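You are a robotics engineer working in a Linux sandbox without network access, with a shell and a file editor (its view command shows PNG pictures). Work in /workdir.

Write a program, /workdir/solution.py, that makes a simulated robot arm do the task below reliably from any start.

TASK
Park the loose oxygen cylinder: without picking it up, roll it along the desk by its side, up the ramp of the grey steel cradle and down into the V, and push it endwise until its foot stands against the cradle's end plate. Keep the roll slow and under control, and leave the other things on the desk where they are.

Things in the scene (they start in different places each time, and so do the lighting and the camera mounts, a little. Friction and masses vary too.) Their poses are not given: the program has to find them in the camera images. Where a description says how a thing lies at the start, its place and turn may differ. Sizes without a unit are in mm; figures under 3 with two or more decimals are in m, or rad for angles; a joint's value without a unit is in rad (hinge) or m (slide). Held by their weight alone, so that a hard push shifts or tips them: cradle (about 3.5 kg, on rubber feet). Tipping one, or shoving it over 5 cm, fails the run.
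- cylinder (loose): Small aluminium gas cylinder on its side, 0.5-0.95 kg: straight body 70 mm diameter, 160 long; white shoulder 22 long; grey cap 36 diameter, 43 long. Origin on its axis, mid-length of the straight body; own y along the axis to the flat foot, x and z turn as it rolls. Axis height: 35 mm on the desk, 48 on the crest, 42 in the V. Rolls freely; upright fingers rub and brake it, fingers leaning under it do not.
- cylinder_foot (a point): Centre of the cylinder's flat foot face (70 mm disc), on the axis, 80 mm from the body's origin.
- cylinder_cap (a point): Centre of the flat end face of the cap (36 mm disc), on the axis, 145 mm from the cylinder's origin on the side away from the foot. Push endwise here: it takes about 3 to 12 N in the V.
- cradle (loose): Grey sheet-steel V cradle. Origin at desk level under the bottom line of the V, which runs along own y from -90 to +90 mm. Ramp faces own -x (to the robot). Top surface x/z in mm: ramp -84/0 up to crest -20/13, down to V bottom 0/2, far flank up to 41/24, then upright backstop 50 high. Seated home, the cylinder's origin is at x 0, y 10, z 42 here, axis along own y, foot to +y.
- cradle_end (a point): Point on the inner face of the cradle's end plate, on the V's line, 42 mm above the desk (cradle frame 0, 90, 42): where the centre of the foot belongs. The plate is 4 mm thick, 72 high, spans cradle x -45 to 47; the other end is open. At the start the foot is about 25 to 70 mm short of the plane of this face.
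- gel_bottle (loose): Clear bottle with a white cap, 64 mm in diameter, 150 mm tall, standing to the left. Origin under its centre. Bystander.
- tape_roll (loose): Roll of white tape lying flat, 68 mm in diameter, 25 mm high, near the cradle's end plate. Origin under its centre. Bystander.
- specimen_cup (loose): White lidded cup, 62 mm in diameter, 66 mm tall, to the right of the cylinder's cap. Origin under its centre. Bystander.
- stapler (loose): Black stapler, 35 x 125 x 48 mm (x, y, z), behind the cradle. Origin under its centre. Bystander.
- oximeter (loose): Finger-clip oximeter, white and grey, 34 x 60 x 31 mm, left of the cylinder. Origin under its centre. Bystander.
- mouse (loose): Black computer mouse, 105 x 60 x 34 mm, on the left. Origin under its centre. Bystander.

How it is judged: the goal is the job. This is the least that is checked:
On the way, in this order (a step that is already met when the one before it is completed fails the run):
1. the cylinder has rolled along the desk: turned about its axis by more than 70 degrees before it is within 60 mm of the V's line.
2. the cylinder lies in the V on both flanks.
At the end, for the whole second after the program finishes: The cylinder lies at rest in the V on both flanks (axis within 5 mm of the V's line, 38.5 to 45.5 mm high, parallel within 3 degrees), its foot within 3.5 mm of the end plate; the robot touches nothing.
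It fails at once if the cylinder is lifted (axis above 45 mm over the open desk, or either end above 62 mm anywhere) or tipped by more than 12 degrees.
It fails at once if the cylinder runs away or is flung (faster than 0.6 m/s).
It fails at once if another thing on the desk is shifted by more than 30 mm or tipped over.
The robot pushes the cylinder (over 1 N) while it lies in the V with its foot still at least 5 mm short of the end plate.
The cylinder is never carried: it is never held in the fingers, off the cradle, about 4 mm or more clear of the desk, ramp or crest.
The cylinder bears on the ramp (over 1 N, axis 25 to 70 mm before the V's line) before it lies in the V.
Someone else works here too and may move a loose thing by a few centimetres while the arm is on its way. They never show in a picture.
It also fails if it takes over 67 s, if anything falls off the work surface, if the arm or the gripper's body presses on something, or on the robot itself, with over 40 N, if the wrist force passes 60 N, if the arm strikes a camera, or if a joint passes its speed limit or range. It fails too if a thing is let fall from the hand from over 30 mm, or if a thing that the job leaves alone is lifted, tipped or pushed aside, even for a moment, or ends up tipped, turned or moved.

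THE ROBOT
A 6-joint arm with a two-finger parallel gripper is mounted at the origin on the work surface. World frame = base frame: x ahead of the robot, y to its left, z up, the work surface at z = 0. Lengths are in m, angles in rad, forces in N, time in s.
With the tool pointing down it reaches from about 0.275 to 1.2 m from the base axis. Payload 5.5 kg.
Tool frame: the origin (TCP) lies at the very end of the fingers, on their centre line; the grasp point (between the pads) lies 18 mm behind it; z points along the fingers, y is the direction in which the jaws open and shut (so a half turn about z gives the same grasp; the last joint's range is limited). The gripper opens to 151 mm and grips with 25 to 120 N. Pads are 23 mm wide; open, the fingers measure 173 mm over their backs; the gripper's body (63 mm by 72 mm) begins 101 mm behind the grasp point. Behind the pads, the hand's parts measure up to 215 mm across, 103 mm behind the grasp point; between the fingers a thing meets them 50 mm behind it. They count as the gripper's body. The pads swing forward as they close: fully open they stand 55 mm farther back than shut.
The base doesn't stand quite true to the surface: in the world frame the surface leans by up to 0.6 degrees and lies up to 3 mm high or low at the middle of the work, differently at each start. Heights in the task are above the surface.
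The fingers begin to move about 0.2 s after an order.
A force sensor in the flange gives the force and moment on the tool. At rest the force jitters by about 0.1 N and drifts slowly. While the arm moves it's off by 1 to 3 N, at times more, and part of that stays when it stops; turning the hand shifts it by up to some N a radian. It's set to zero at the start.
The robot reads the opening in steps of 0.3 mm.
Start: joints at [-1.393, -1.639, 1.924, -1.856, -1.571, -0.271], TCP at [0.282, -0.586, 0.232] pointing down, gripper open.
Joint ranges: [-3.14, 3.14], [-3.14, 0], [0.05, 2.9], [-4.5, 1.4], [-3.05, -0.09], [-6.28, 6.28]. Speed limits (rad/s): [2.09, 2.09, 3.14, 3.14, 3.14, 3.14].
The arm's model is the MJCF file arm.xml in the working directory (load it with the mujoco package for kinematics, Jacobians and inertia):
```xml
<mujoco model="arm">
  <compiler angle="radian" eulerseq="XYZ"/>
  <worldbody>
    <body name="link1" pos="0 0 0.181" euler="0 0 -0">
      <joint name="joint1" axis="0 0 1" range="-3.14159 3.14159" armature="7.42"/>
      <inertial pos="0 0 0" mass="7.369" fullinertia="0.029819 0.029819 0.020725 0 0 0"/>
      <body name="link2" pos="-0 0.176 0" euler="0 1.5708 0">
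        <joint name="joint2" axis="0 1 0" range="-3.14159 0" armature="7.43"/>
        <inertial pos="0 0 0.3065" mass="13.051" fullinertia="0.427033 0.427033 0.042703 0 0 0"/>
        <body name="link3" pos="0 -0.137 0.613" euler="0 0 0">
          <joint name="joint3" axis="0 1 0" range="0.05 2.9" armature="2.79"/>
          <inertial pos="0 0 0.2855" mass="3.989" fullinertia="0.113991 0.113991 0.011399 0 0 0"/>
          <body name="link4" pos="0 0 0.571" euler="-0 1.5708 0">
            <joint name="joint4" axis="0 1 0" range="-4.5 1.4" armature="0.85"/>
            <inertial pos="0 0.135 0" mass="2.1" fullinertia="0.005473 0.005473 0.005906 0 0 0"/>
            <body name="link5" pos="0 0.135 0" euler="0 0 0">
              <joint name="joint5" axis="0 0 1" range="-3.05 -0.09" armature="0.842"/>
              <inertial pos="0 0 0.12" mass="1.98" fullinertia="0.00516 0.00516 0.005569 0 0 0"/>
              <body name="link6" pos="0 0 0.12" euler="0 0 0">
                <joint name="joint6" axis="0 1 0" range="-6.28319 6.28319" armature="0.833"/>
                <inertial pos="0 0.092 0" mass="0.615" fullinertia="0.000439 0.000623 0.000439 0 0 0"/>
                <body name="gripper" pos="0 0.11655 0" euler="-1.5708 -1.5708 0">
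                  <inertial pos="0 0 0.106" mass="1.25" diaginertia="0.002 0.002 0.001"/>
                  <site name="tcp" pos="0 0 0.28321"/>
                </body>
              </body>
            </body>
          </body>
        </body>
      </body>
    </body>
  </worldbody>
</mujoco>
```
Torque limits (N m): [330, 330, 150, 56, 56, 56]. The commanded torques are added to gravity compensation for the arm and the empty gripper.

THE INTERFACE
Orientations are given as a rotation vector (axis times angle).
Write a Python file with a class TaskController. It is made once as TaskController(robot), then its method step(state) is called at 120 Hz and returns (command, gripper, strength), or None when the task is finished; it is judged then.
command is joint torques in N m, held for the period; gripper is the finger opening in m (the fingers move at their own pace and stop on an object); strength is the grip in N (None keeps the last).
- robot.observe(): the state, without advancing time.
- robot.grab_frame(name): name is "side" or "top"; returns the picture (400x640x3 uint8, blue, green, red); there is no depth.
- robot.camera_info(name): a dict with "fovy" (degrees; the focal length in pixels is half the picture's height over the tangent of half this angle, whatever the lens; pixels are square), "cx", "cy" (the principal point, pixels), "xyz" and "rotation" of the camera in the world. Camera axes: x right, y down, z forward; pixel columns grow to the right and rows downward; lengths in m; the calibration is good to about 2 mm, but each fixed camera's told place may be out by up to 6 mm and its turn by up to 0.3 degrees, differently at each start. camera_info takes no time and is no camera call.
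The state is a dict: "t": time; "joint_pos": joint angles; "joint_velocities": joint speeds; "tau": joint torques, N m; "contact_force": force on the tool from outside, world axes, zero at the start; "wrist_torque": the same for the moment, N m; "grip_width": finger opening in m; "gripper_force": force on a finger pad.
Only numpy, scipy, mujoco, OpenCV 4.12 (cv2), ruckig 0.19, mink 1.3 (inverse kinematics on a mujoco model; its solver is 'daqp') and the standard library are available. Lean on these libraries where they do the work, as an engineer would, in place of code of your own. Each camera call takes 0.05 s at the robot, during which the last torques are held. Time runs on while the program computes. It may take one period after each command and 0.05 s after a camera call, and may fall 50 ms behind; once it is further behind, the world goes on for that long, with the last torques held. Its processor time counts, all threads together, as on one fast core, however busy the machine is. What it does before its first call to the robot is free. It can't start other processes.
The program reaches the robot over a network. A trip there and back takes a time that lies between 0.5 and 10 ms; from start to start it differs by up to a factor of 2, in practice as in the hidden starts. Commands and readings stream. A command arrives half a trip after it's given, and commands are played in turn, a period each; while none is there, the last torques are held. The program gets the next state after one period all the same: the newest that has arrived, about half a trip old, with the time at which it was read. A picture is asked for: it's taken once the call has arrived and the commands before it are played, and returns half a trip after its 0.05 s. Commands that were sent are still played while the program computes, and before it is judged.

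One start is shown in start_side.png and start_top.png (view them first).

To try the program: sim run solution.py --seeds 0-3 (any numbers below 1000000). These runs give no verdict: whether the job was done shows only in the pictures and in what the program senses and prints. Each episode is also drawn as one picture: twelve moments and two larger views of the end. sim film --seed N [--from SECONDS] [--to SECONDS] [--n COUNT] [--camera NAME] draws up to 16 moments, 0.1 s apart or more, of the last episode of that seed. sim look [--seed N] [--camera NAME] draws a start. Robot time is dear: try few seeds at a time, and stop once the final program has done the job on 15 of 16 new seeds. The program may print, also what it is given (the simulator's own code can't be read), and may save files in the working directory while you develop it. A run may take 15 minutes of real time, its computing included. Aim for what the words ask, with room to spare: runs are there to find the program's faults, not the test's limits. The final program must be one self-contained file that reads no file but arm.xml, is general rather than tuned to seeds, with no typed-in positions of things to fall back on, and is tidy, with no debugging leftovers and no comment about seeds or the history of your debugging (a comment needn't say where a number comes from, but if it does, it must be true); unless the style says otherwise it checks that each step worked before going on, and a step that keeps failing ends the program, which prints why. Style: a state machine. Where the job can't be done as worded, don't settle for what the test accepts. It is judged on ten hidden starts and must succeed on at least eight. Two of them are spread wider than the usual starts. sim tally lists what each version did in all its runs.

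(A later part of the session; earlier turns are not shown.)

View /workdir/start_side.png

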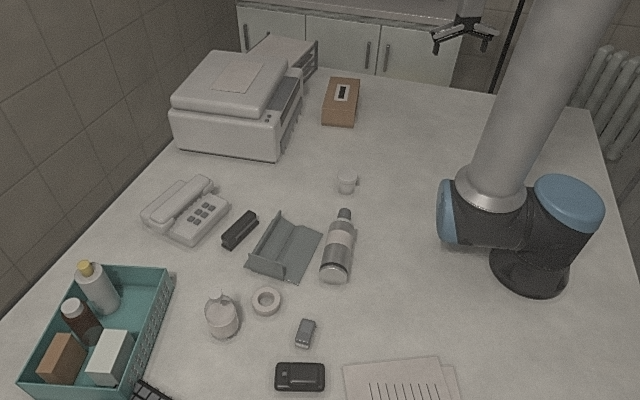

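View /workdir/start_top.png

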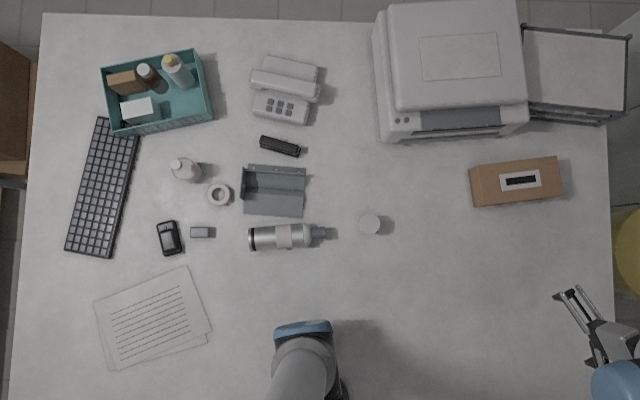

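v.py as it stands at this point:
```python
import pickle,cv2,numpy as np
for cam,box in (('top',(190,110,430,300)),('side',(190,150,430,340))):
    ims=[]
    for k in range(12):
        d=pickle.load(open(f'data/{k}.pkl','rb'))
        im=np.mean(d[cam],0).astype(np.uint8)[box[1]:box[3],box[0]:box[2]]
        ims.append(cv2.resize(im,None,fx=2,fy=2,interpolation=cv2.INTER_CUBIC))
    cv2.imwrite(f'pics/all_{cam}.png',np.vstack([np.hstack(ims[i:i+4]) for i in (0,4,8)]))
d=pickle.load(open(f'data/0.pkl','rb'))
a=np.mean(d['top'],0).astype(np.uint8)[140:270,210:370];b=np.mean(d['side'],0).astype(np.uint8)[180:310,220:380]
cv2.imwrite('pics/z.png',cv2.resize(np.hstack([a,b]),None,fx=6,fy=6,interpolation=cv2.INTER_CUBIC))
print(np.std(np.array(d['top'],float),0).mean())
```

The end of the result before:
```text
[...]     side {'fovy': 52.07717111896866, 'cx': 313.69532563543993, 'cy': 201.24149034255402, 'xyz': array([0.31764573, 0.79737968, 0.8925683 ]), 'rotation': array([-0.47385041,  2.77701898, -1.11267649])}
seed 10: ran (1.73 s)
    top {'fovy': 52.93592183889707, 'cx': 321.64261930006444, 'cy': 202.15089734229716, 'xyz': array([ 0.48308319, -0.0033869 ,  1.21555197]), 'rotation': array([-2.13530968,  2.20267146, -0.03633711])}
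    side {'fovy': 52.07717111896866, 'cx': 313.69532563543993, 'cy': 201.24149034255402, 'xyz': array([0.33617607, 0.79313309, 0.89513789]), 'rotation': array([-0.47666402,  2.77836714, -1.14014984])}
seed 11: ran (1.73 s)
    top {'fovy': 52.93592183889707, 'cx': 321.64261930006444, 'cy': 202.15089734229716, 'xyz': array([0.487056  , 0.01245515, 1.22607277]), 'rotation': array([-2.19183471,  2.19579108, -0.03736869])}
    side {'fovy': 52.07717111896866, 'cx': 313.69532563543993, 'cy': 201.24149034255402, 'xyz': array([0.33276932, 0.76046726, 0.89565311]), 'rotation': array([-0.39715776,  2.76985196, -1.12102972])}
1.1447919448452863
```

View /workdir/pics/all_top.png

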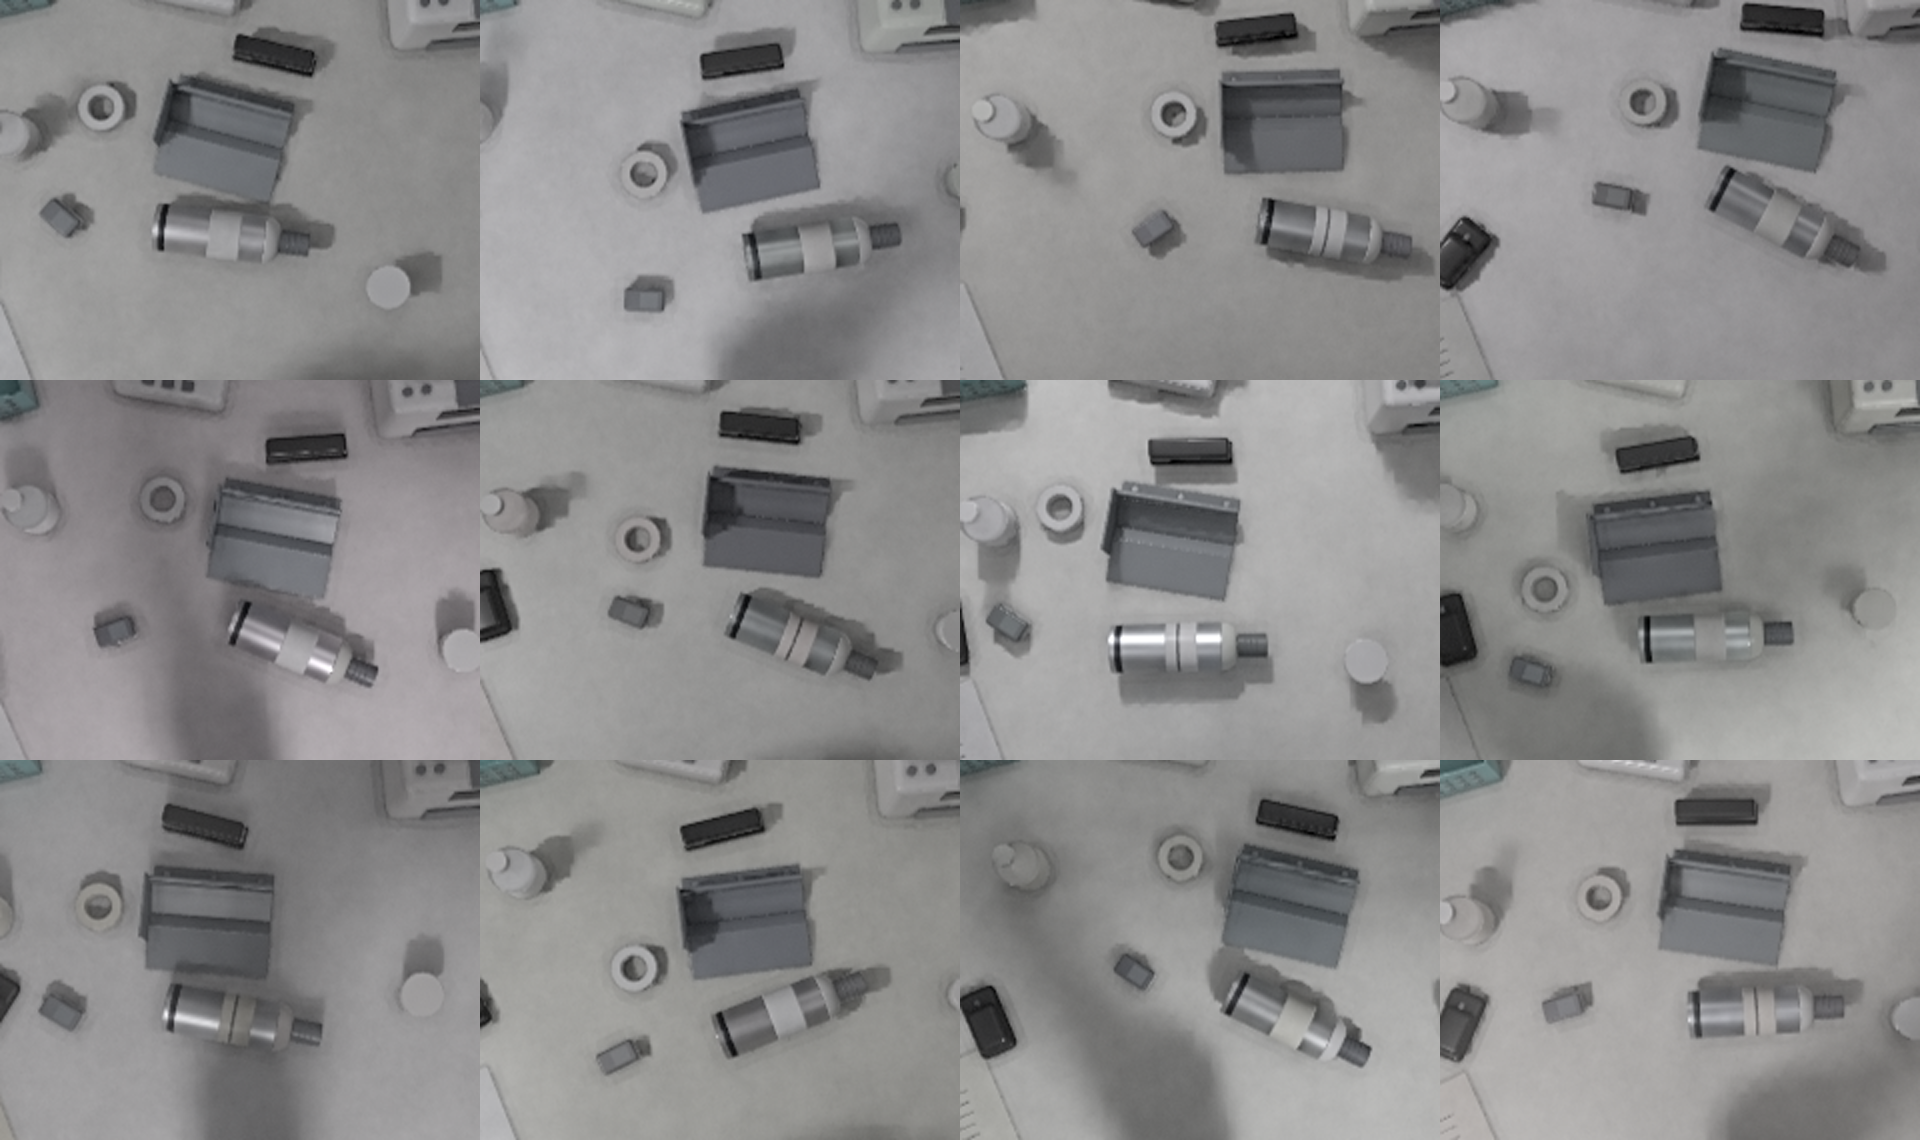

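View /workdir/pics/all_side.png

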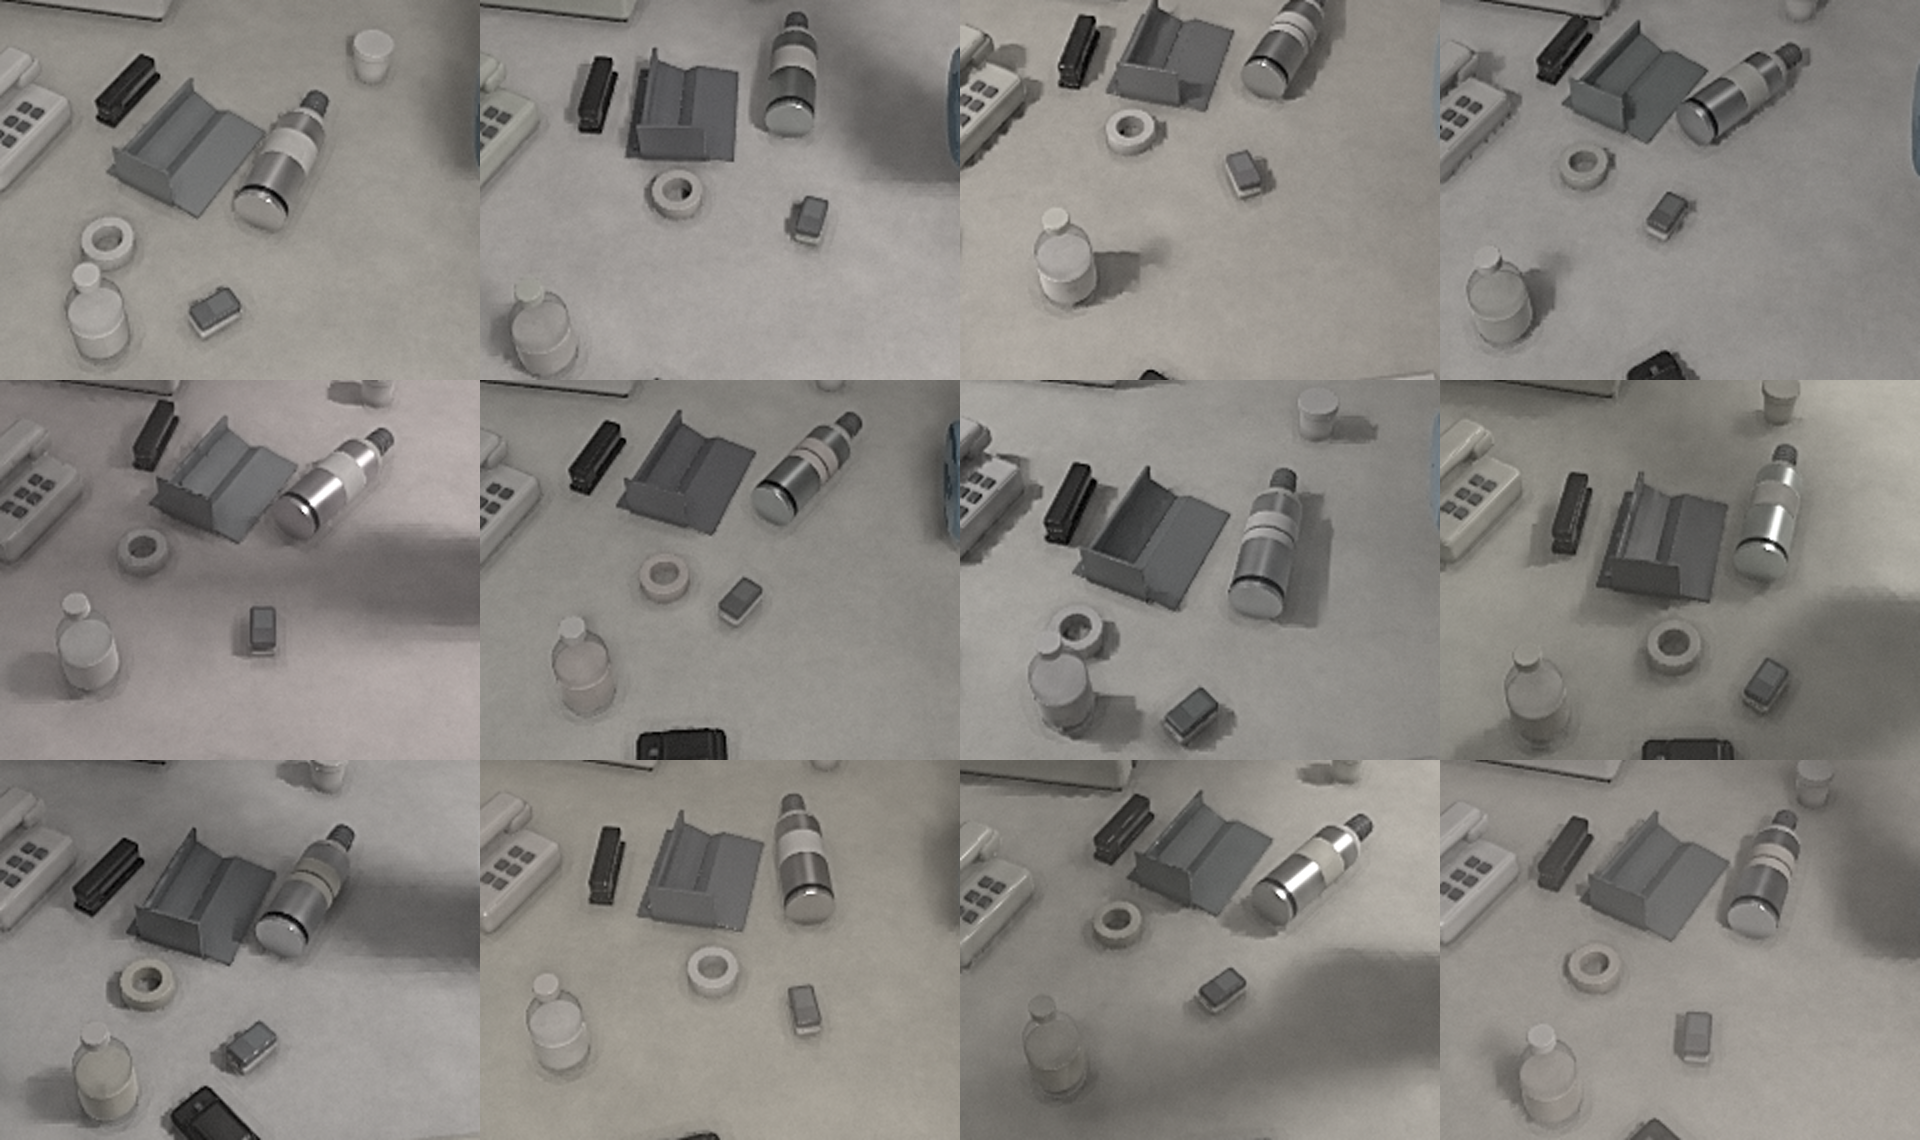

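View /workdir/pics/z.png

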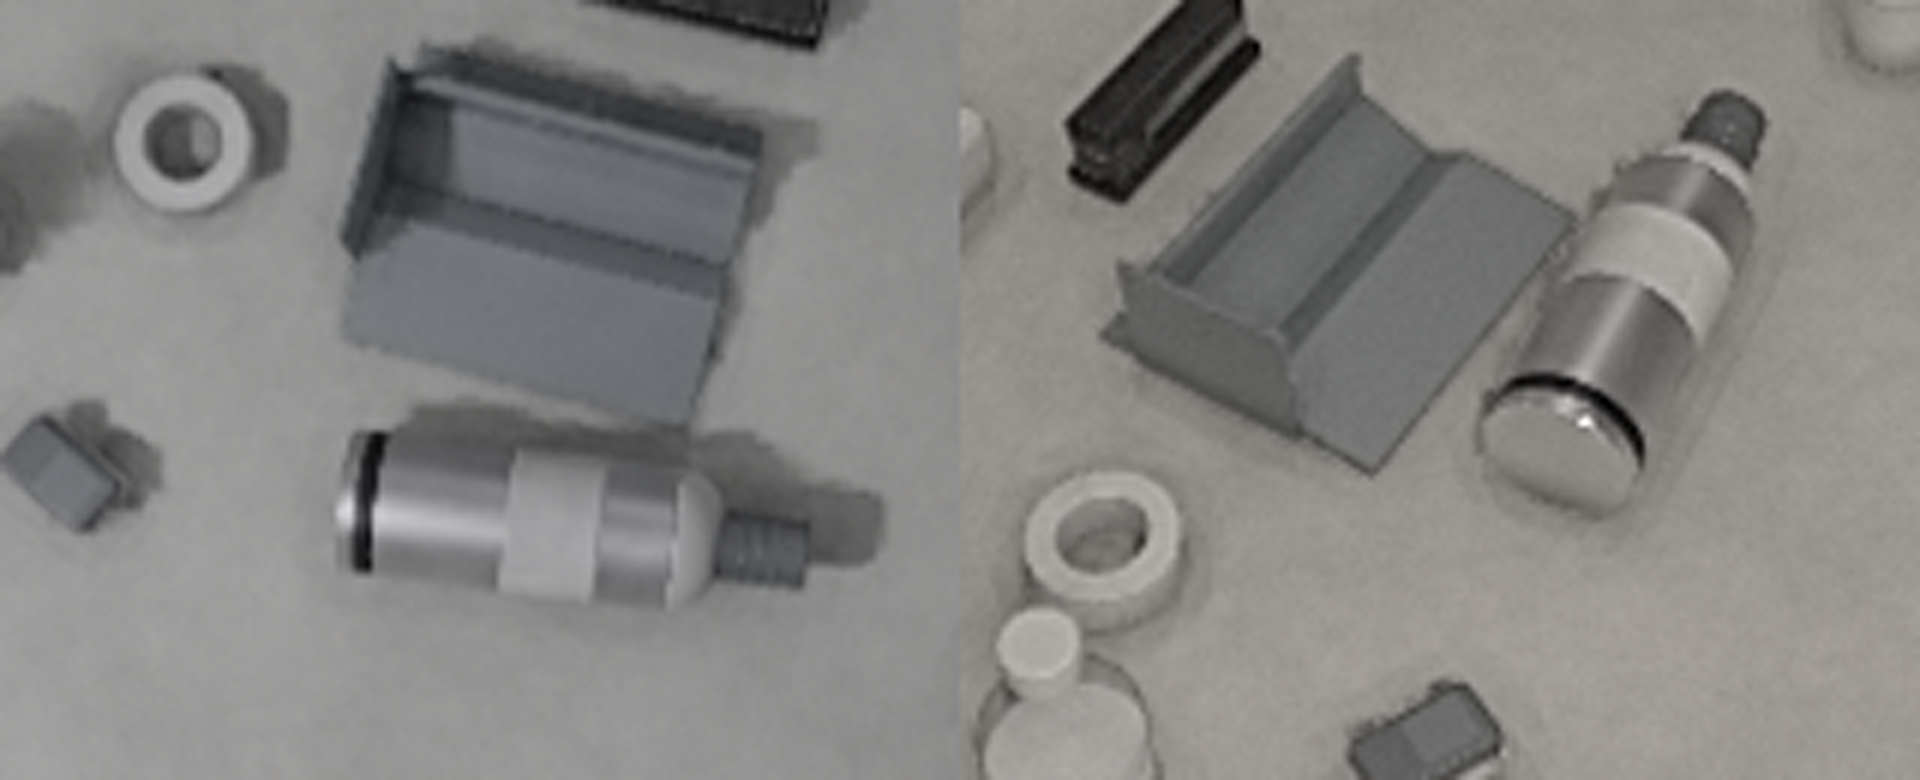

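```bash
cd /workdir; cat > vis.py <<'E'
import itertools
import cv2
import numpy as np
from scipy.spatial.transform import Rotation

RADIUS = 0.035
FOOT_Y, BODY_END_Y, CAP_START_Y, CAP_Y = 0.080, -0.080, -0.102, -0.145
CAP_RADIUS = 0.018
RING_Y = (0.066, 0.073)
PROFILE = np.array([[-84, 0], [-20, 13], [0, 2], [41, 24], [41, 50]]) * 1e-3
PLATE_Y, PLATE_TOP, PLATE_X = 0.090, 0.072, (-0.045, 0.047)

def rot_z(a):
    c, s = np.cos(a), np.sin(a)
    return np.array([[c, -s, 0], [s, c, 0], [0, 0, 1]])

class View:
    def __init__(self, frames, info):
        grey = np.mean([cv2.cvtColor(f, cv2.COLOR_BGR2GRAY) for f in frames], axis=0, dtype=np.float32)
        self.log = np.log(grey + 20)
        self.eye = np.array(info["xyz"], float)
        self.axes = Rotation.from_rotvec(info["rotation"]).as_matrix()
        self.focal = grey.shape[0] / 2 / np.tan(np.radians(info["fovy"]) / 2)
        self.centre = np.array([info["cx"], info["cy"]])
        self.coarse = edge_field(self.log, 1.5)
        self.fine = edge_field(self.log, 0.7)
    def project(self, p):
        c = (p - self.eye) @ self.axes
        return self.centre + self.focal * c[..., :2] / c[..., 2:]

def edge_field(log, sigma):
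    smooth = cv2.GaussianBlur(log, (0, 0), sigma)
    gx = cv2.Scharr(smooth, cv2.CV_32F, 1, 0, scale=1 / 32)
    gy = cv2.Scharr(smooth, cv2.CV_32F, 0, 1, scale=1 / 32)
    size = np.hypot(gx, gy) + 1e-6
    weight = size / (size + 0.05 / (0.5+sigma))
    c, s = gx / size, gy / size
    return cv2.merge([weight * c, weight * s, weight * (c * c - s * s), weight * 2 * c * s])

def segment(a, b, bright=None, step=0.006):
    a, b = np.array(a, float), np.array(b, float)
    length = np.linalg.norm(b - a)
    n = max(2, round(length / step))
    t = (np.arange(n)[:, None] + 0.5) / n
    return np.hstack([a + t * (b - a), np.tile((b - a) / length, (n, 1)),
                      np.tile(np.zeros(3) if bright is None else bright, (n, 1))])

def arc(y, radius, mid, half, bright=0, step=0.003):
    a = mid + np.linspace(-half, half, round(2 * half * radius / step))
    z = np.zeros_like(a)
    return np.column_stack([radius * np.cos(a), z + y, radius * np.sin(a), -np.sin(a), z, np.cos(a), z, z + bright, z])

def cradle_edges(eye):
    L = PLATE_Y
    parts = [segment((x, -L, z), (x, L, z), (-1, 0, 0) if i == 0 else None) for i, (x, z) in enumerate(PROFILE[:4])]
    parts.append(segment((.043, -L, .05), (.043, L, .05), step=.012))
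    for (x0, z0), (x1, z1) in zip(PROFILE[:3], PROFILE[1:4]):
        parts.append(segment((x0, -L, z0), (x1, -L, z1), (0, -1, 0), 0.003))
    parts.append(segment((-.084, L, 0), (PLATE_X[0], L, .004), (0, 1, 0), 0.003))
    out = L + .004
    if eye[1] > 0.3:
        parts.append(segment((PLATE_X[0], out, 0), (PLATE_X[1], out, 0), (0, 1, 0), .004))
        parts.append(segment((PLATE_X[1], out, .01), (PLATE_X[1], out, PLATE_TOP), (1, 0, 0), .004))
    else:
        z = 0 if eye[1] > out else PLATE_TOP
        parts.append(segment((PLATE_X[0], out, z), (PLATE_X[1], out, z), (0, 1, 0), .004))
    e = np.vstack(parts)
    p = e[:, :3]
    t = (L + .002 - p[:, 1]) / (eye[1] - p[:, 1])
    hit = p + t[:, None] * (eye - p)
    hidden = (p[:,1]<L-1e-4)&(t > 0) & (t < 1) & (hit[:, 2] < PLATE_TOP) & (hit[:, 0] > PLATE_X[0]) & (hit[:, 0] < PLATE_X[1])
    return e[~hidden]

def cylinder_edges(eye):
    mid = np.arctan2(eye[2], eye[0])
    parts = []
    slant = max(0, eye[1]) / np.hypot(eye[0], eye[2])
    for side in (-1, 1):
        a = mid + side * np.arccos(RADIUS / np.hypot(eye[0], eye[2]))
        out = np.array([np.cos(a), 0, np.sin(a)])
        parts.append(segment(RADIUS * out + (0, BODY_END_Y, 0), RADIUS * out + (0, FOOT_Y - .005, 0), step=.004))
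        parts.append(segment(CAP_RADIUS * out + (0, CAP_Y, 0), CAP_RADIUS * out + (0, CAP_START_Y - .01*slant, 0), out, .003))
    parts.append(arc(CAP_Y, CAP_RADIUS, mid, 1.2, -1))
    parts.append(arc(RING_Y[0], RADIUS, mid, 1.2, -1))
    parts.append(arc(RING_Y[1], RADIUS, mid, 1.2, 1))
    return np.vstack(parts)

def place(points, poses):
    """poses: (n,4) x y z yaw"""
    c, s = np.cos(poses[:, 3:]), np.sin(poses[:, 3:])
    x, y, z = points.T
    return np.stack([c * x - s * y + poses[:, :1], s * x + c * y + poses[:, 1:2], z + poses[:, 2:3]], -1)

def edge_weights(project, edges, pose):
    pts = lambda p: project(place(p, pose[None])[0])
    uv = pts(edges[:, :3])
    t = pts(edges[:, :3] + 1e-3 * edges[:, 3:6]) - uv
    n = np.column_stack([-t[:, 1], t[:, 0]]) / np.linalg.norm(t, axis=1, keepdims=True)
    sign = np.sign(np.sum(n * (pts(edges[:, :3] + 1e-3 * edges[:, 6:]) - uv), axis=1))[:, None]
    return uv, np.hstack([sign * n, (sign == 0) * np.column_stack([n[:, 0]**2 - n[:, 1]**2, 2 * n[:, 0] * n[:, 1]])]).astype(np.float32)

def local_eye(view, pose):
    return (view.eye - pose[:3]) @ rot_z(pose[3])

def scores(view, field, edges, weights, poses):
    uv = view.project(place(edges[:, :3], poses)).astype(np.float32)
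    return np.einsum("pec,ec->p", cv2.remap(field, uv, None, cv2.INTER_LINEAR), weights) / len(edges)

STENCIL = np.array([(x, y, 0, 12 * a) for x, y, a in itertools.product((0, -1, 1), repeat=3)], float)

def refine(views, model, pose, steps=(.004, .002, .001, .0005,.00025)):
    for step in steps:
        terms = []
        for v in views:
            e = model(local_eye(v, pose))
            terms.append((v, v.coarse if step > .003 else v.fine, e, edge_weights(v.project, e, pose)[1]))
        for _ in range(6):
            poses = pose + step * STENCIL
            s = np.mean([scores(*t, poses) for t in terms], axis=0)
            pose = poses[s.argmax()]
            if s.argmax() == 0:
                break
    return pose, s.max()

def search(view, model, centre, half, yaws, count=4, cell=0.003):
    margin = 0.16
    n = np.round((np.array(half) + margin) / cell).astype(int)
    gx, gy = np.meshgrid(np.arange(-n[0], n[0] + 1), np.arange(-n[1], n[1] + 1))
    grid = centre + cell * np.stack([gx, gy, 0 * gx], -1)
    field = edge_field(cv2.remap(view.log, view.project(grid).astype(np.float32), None, cv2.INTER_LINEAR, borderMode=cv2.BORDER_REPLICATE), 1.3)
    m = round(margin / cell)
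    def flatten(p):
        q = view.eye + (p - view.eye) * ((centre[2] - view.eye[2]) / (p[:, 2:] - view.eye[2]))
        return (q - centre)[:, :2] / cell + m
    maps = []
    for yaw in yaws:
        pose = np.append(centre, yaw)
        uv, w = edge_weights(flatten, model(local_eye(view, pose)), pose)
        u, v = np.clip(np.round(uv).astype(int), 0, 2 * m).T
        template = np.zeros((2 * m + 1, 2 * m + 1, 4), np.float32)
        np.add.at(template, (v, u), w / len(w))
        maps.append(cv2.matchTemplate(field, template, cv2.TM_CCORR))
    maps = np.array(maps)
    best, which = maps.max(0), maps.argmax(0)
    found = []
    for _ in range(count):
        v, u = np.unravel_index(best.argmax(), best.shape)
        found.append(np.append(grid[v + m, u + m], yaws[which[v, u]]))
        best[max(0, v - 3):v + 4, max(0, u - 3):u + 4] = -1
    return found
E
cat > tv.py <<'E'
import pickle,time,sys
from vis import *
cv2.setNumThreads(1)
tiles={'top':[],'side':[]}
np.set_printoptions(precision=1,suppress=True,linewidth=200)
U=np.array([1e3,1e3,1e3,57.3])
for k in range(12):
    d=pickle.load(open(f'data/{k}.pkl','rb'))
    t=time.time()
    V={n:View(d[n][:2],d[n+'_info']) for n in tiles}
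    c=search(V['top'],cradle_edges,np.array([.65,0,.0]),(.25,.35),np.radians(np.arange(-48,49,4)))
    r=sorted([refine([V['top']],cradle_edges,p) for p in c],key=lambda x:-x[1])
    cr=r[0][0]; t1=time.time()-t
    c=search(V['top'],cylinder_edges,cr[:3]+rot_z(cr[3])@[-.13,-.03,.035],(.18,.15),cr[3]+np.radians(np.arange(-44,45,4)))
    r2=sorted([refine([V['top']],cylinder_edges,p) for p in c],key=lambda x:-x[1])
    cy=r2[0][0]; t2=time.time()-t
    def side(m,p): return max([refine([V['side']],m,p+[a,b,0,0]) for a in (-.007,0,.007) for b in (-.007,0,.007)],key=lambda x:x[1])
    crs,s1=side(cradle_edges,cr); cys,s2=side(cylinder_edges,cy)
    rel=lambda a,b: np.append((b-a)[:3]@rot_z(a[3]),b[3]-a[3])*U
    print(k,'cr',cr*U,'cy',cy*U,'rel',rel(cr,cy),'d',(crs-cr)*U,(cys-cy)*U,[round(float(x[1]),2) for x in r],[round(float(x[1]),2) for x in r2],'%.2f %.2f t %.2f %.2f'%(s1,s2,t1,t2))
    for n,a,b in (('top',cr,cy),('side',crs,cys)):
        v=V[n];c=v.project((a[:3]+b[:3])/2).astype(int);o=c-(64,55);Z=5
        im=cv2.resize(np.mean(d[n],0).astype(np.uint8)[o[1]:o[1]+110,o[0]:o[0]+128],None,fx=Z,fy=Z,interpolation=cv2.INTER_CUBIC)
        im=cv2.convertScaleAbs(im,alpha=1.4)
        for m,p in ((cradle_edges,a),(cylinder_edges,b)):
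            for u in v.project(place(m(local_eye(v,p))[:,:3],p[None])[0]):
                cv2.circle(im,tuple(((u-o+.5)*Z-.5).round().astype(int)),1,(0,0,255),-1)
        tiles[n].append(im)
for n in tiles: cv2.imwrite(f'pics/fit_{n}.png',np.vstack([np.hstack(tiles[n][i:i+3]) for i in (0,3,6)]))
E
python tv.py
```

View /workdir/pics/fit_top.png

View /workdir/pics/fit_side.png

```text
0 cr [643.   64.5   0.  -13.4] cy [493.8  85.6  35.   -6.4] rel [-150.   -13.9   35.     7. ] d [-2.2  7.8  0.  -0.5] [-3.   1.3  0.   0.3] [0.45, 0.39, 0.39, 0.36] [0.6, 0.6, 0.45, 0.45] 0.58 0.57 t 0.58 0.89
1 cr [630.2  -9.    0.   12.5] cy [476.3 -83.5  35.    9.9] rel [-166.4  -39.3   35.    -2.6] d [ 1.  -3.8  0.   0.2] [ 1.3 -6.3  0.   0.2] [0.62, 0.45, 0.44, 0.43] [0.59, 0.47, 0.41, 0.39] 0.53 0.56 t 0.50 0.77
2 cr [650.2 -84.    0.    2.9] cy [ 478.9 -127.6   35.    -9.6] rel [-173.3  -34.8   35.   -12.5] d [ 2.   3.5  0.  -0.5] [2.5 2.8 0.  0.3] [0.5, 0.48, 0.46, 0.46] [0.59, 0.44, 0.4, 0.38] 0.53 0.60 t 0.57 0.87
3 cr [675.2 -61.    0.  -13. ] cy [516.3 -52.7  35.  -26.9] rel [-156.7  -27.7   35.   -13.9] d [5.5 6.8 0.  1.5] [2.8 3.3 0.  0. ] [0.5, 0.4, 0.38, 0.36] [0.58, 0.58, 0.58, 0.43] 0.55 0.69 t 0.59 0.90
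4 cr [625.2 -19.    0.  -12.9] cy [464.8 -25.3  35.  -23.7] rel [-155.   -41.9   35.   -10.8] d [ 7.2 -1.3  0.   1.2] [ 6.5 -5.5  0.   0.7] [0.44, 0.38, 0.34, 0.34] [0.6, 0.6, 0.45, 0.43] 0.52 0.59 t 0.55 0.79
5 cr [633.8 -37.2   0.   -6.6] cy [453.9 -57.1  35.  -22.3] rel [-176.4  -40.4   35.   -15.7] d [-1.2  4.   0.   0.5] [-0.5  0.8  0.   0.5] [0.59, 0.5, 0.5, 0.44] [0.58, 0.45, 0.43, 0.38] 0.62 0.68 t 0.51 0.79
6 cr [614.2 103.8   0.   -7.5] cy [447.4 104.9  35.    2.8] rel [-165.5  -20.5   35.    10.3] d [0.  4.  0.  0.2] [-0.5  3.5  0.   0.5] [0.6, 0.6, 0.35, 0.34] [0.55, 0.46, 0.4, 0.4] 0.62 0.60 t 0.52 0.75
7 cr [600.8  86.    0.    7.6] cy [458.1  23.9  35.    3.7] rel [-149.6  -42.8   35.    -3.8] d [-4.8 -3.3  0.   1.5] [-2.8 -5.2  0.   0. ] [0.55, 0.55, 0.45, 0.44] [0.62, 0.48, 0.43, 0.43] 0.52 0.53 t 0.56 0.88
8 cr [621.2  78.8   0.   -3.8] cy [474.8  57.2  35.   -9.4] rel [-144.7  -31.2   35.    -5.5] d [3.  2.8 0.  0.5] [1.5 1.  0.  0. ] [0.59, 0.37, 0.35, 0.34] [0.55, 0.44, 0.44, 0.43] 0.54 0.63 t 0.55 0.82
9 cr [628.2  19.8   0.    7.7] cy [477.9 -18.3  35.   22.3] rel [-154.1  -17.7   35.    14.7] d [-8.  15.   0.   0.2] [-6.5 11.   0.   0.3] [0.53, 0.45, 0.44, 0.4] [0.6, 0.6, 0.6, 0.38] 0.51 0.58 t 0.51 0.80
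10 cr [609.8 -77.8   0.  -13.4] cy [436.8 -56.4  35.  -26.2] rel [-173.2  -19.2   35.   -12.9] d [10.2  1.5  0.   0.5] [11.   0.5  0.   0.3] [0.56, 0.47, 0.4, 0.39] [0.59, 0.59, 0.48, 0.42] 0.57 0.65 t 0.48 0.76
11 cr [633.    1.2   0.  -10.5] cy [465.7 -20.2  35.    1.5] rel [-160.6  -51.4   35.    12. ] d [4.2 7.  0.  0.7] [6.3 4.  0.  0.5] [0.56, 0.43, 0.43, 0.37] [0.52, 0.46, 0.42, 0.37] 0.52 0.49 t 0.53 0.82
```

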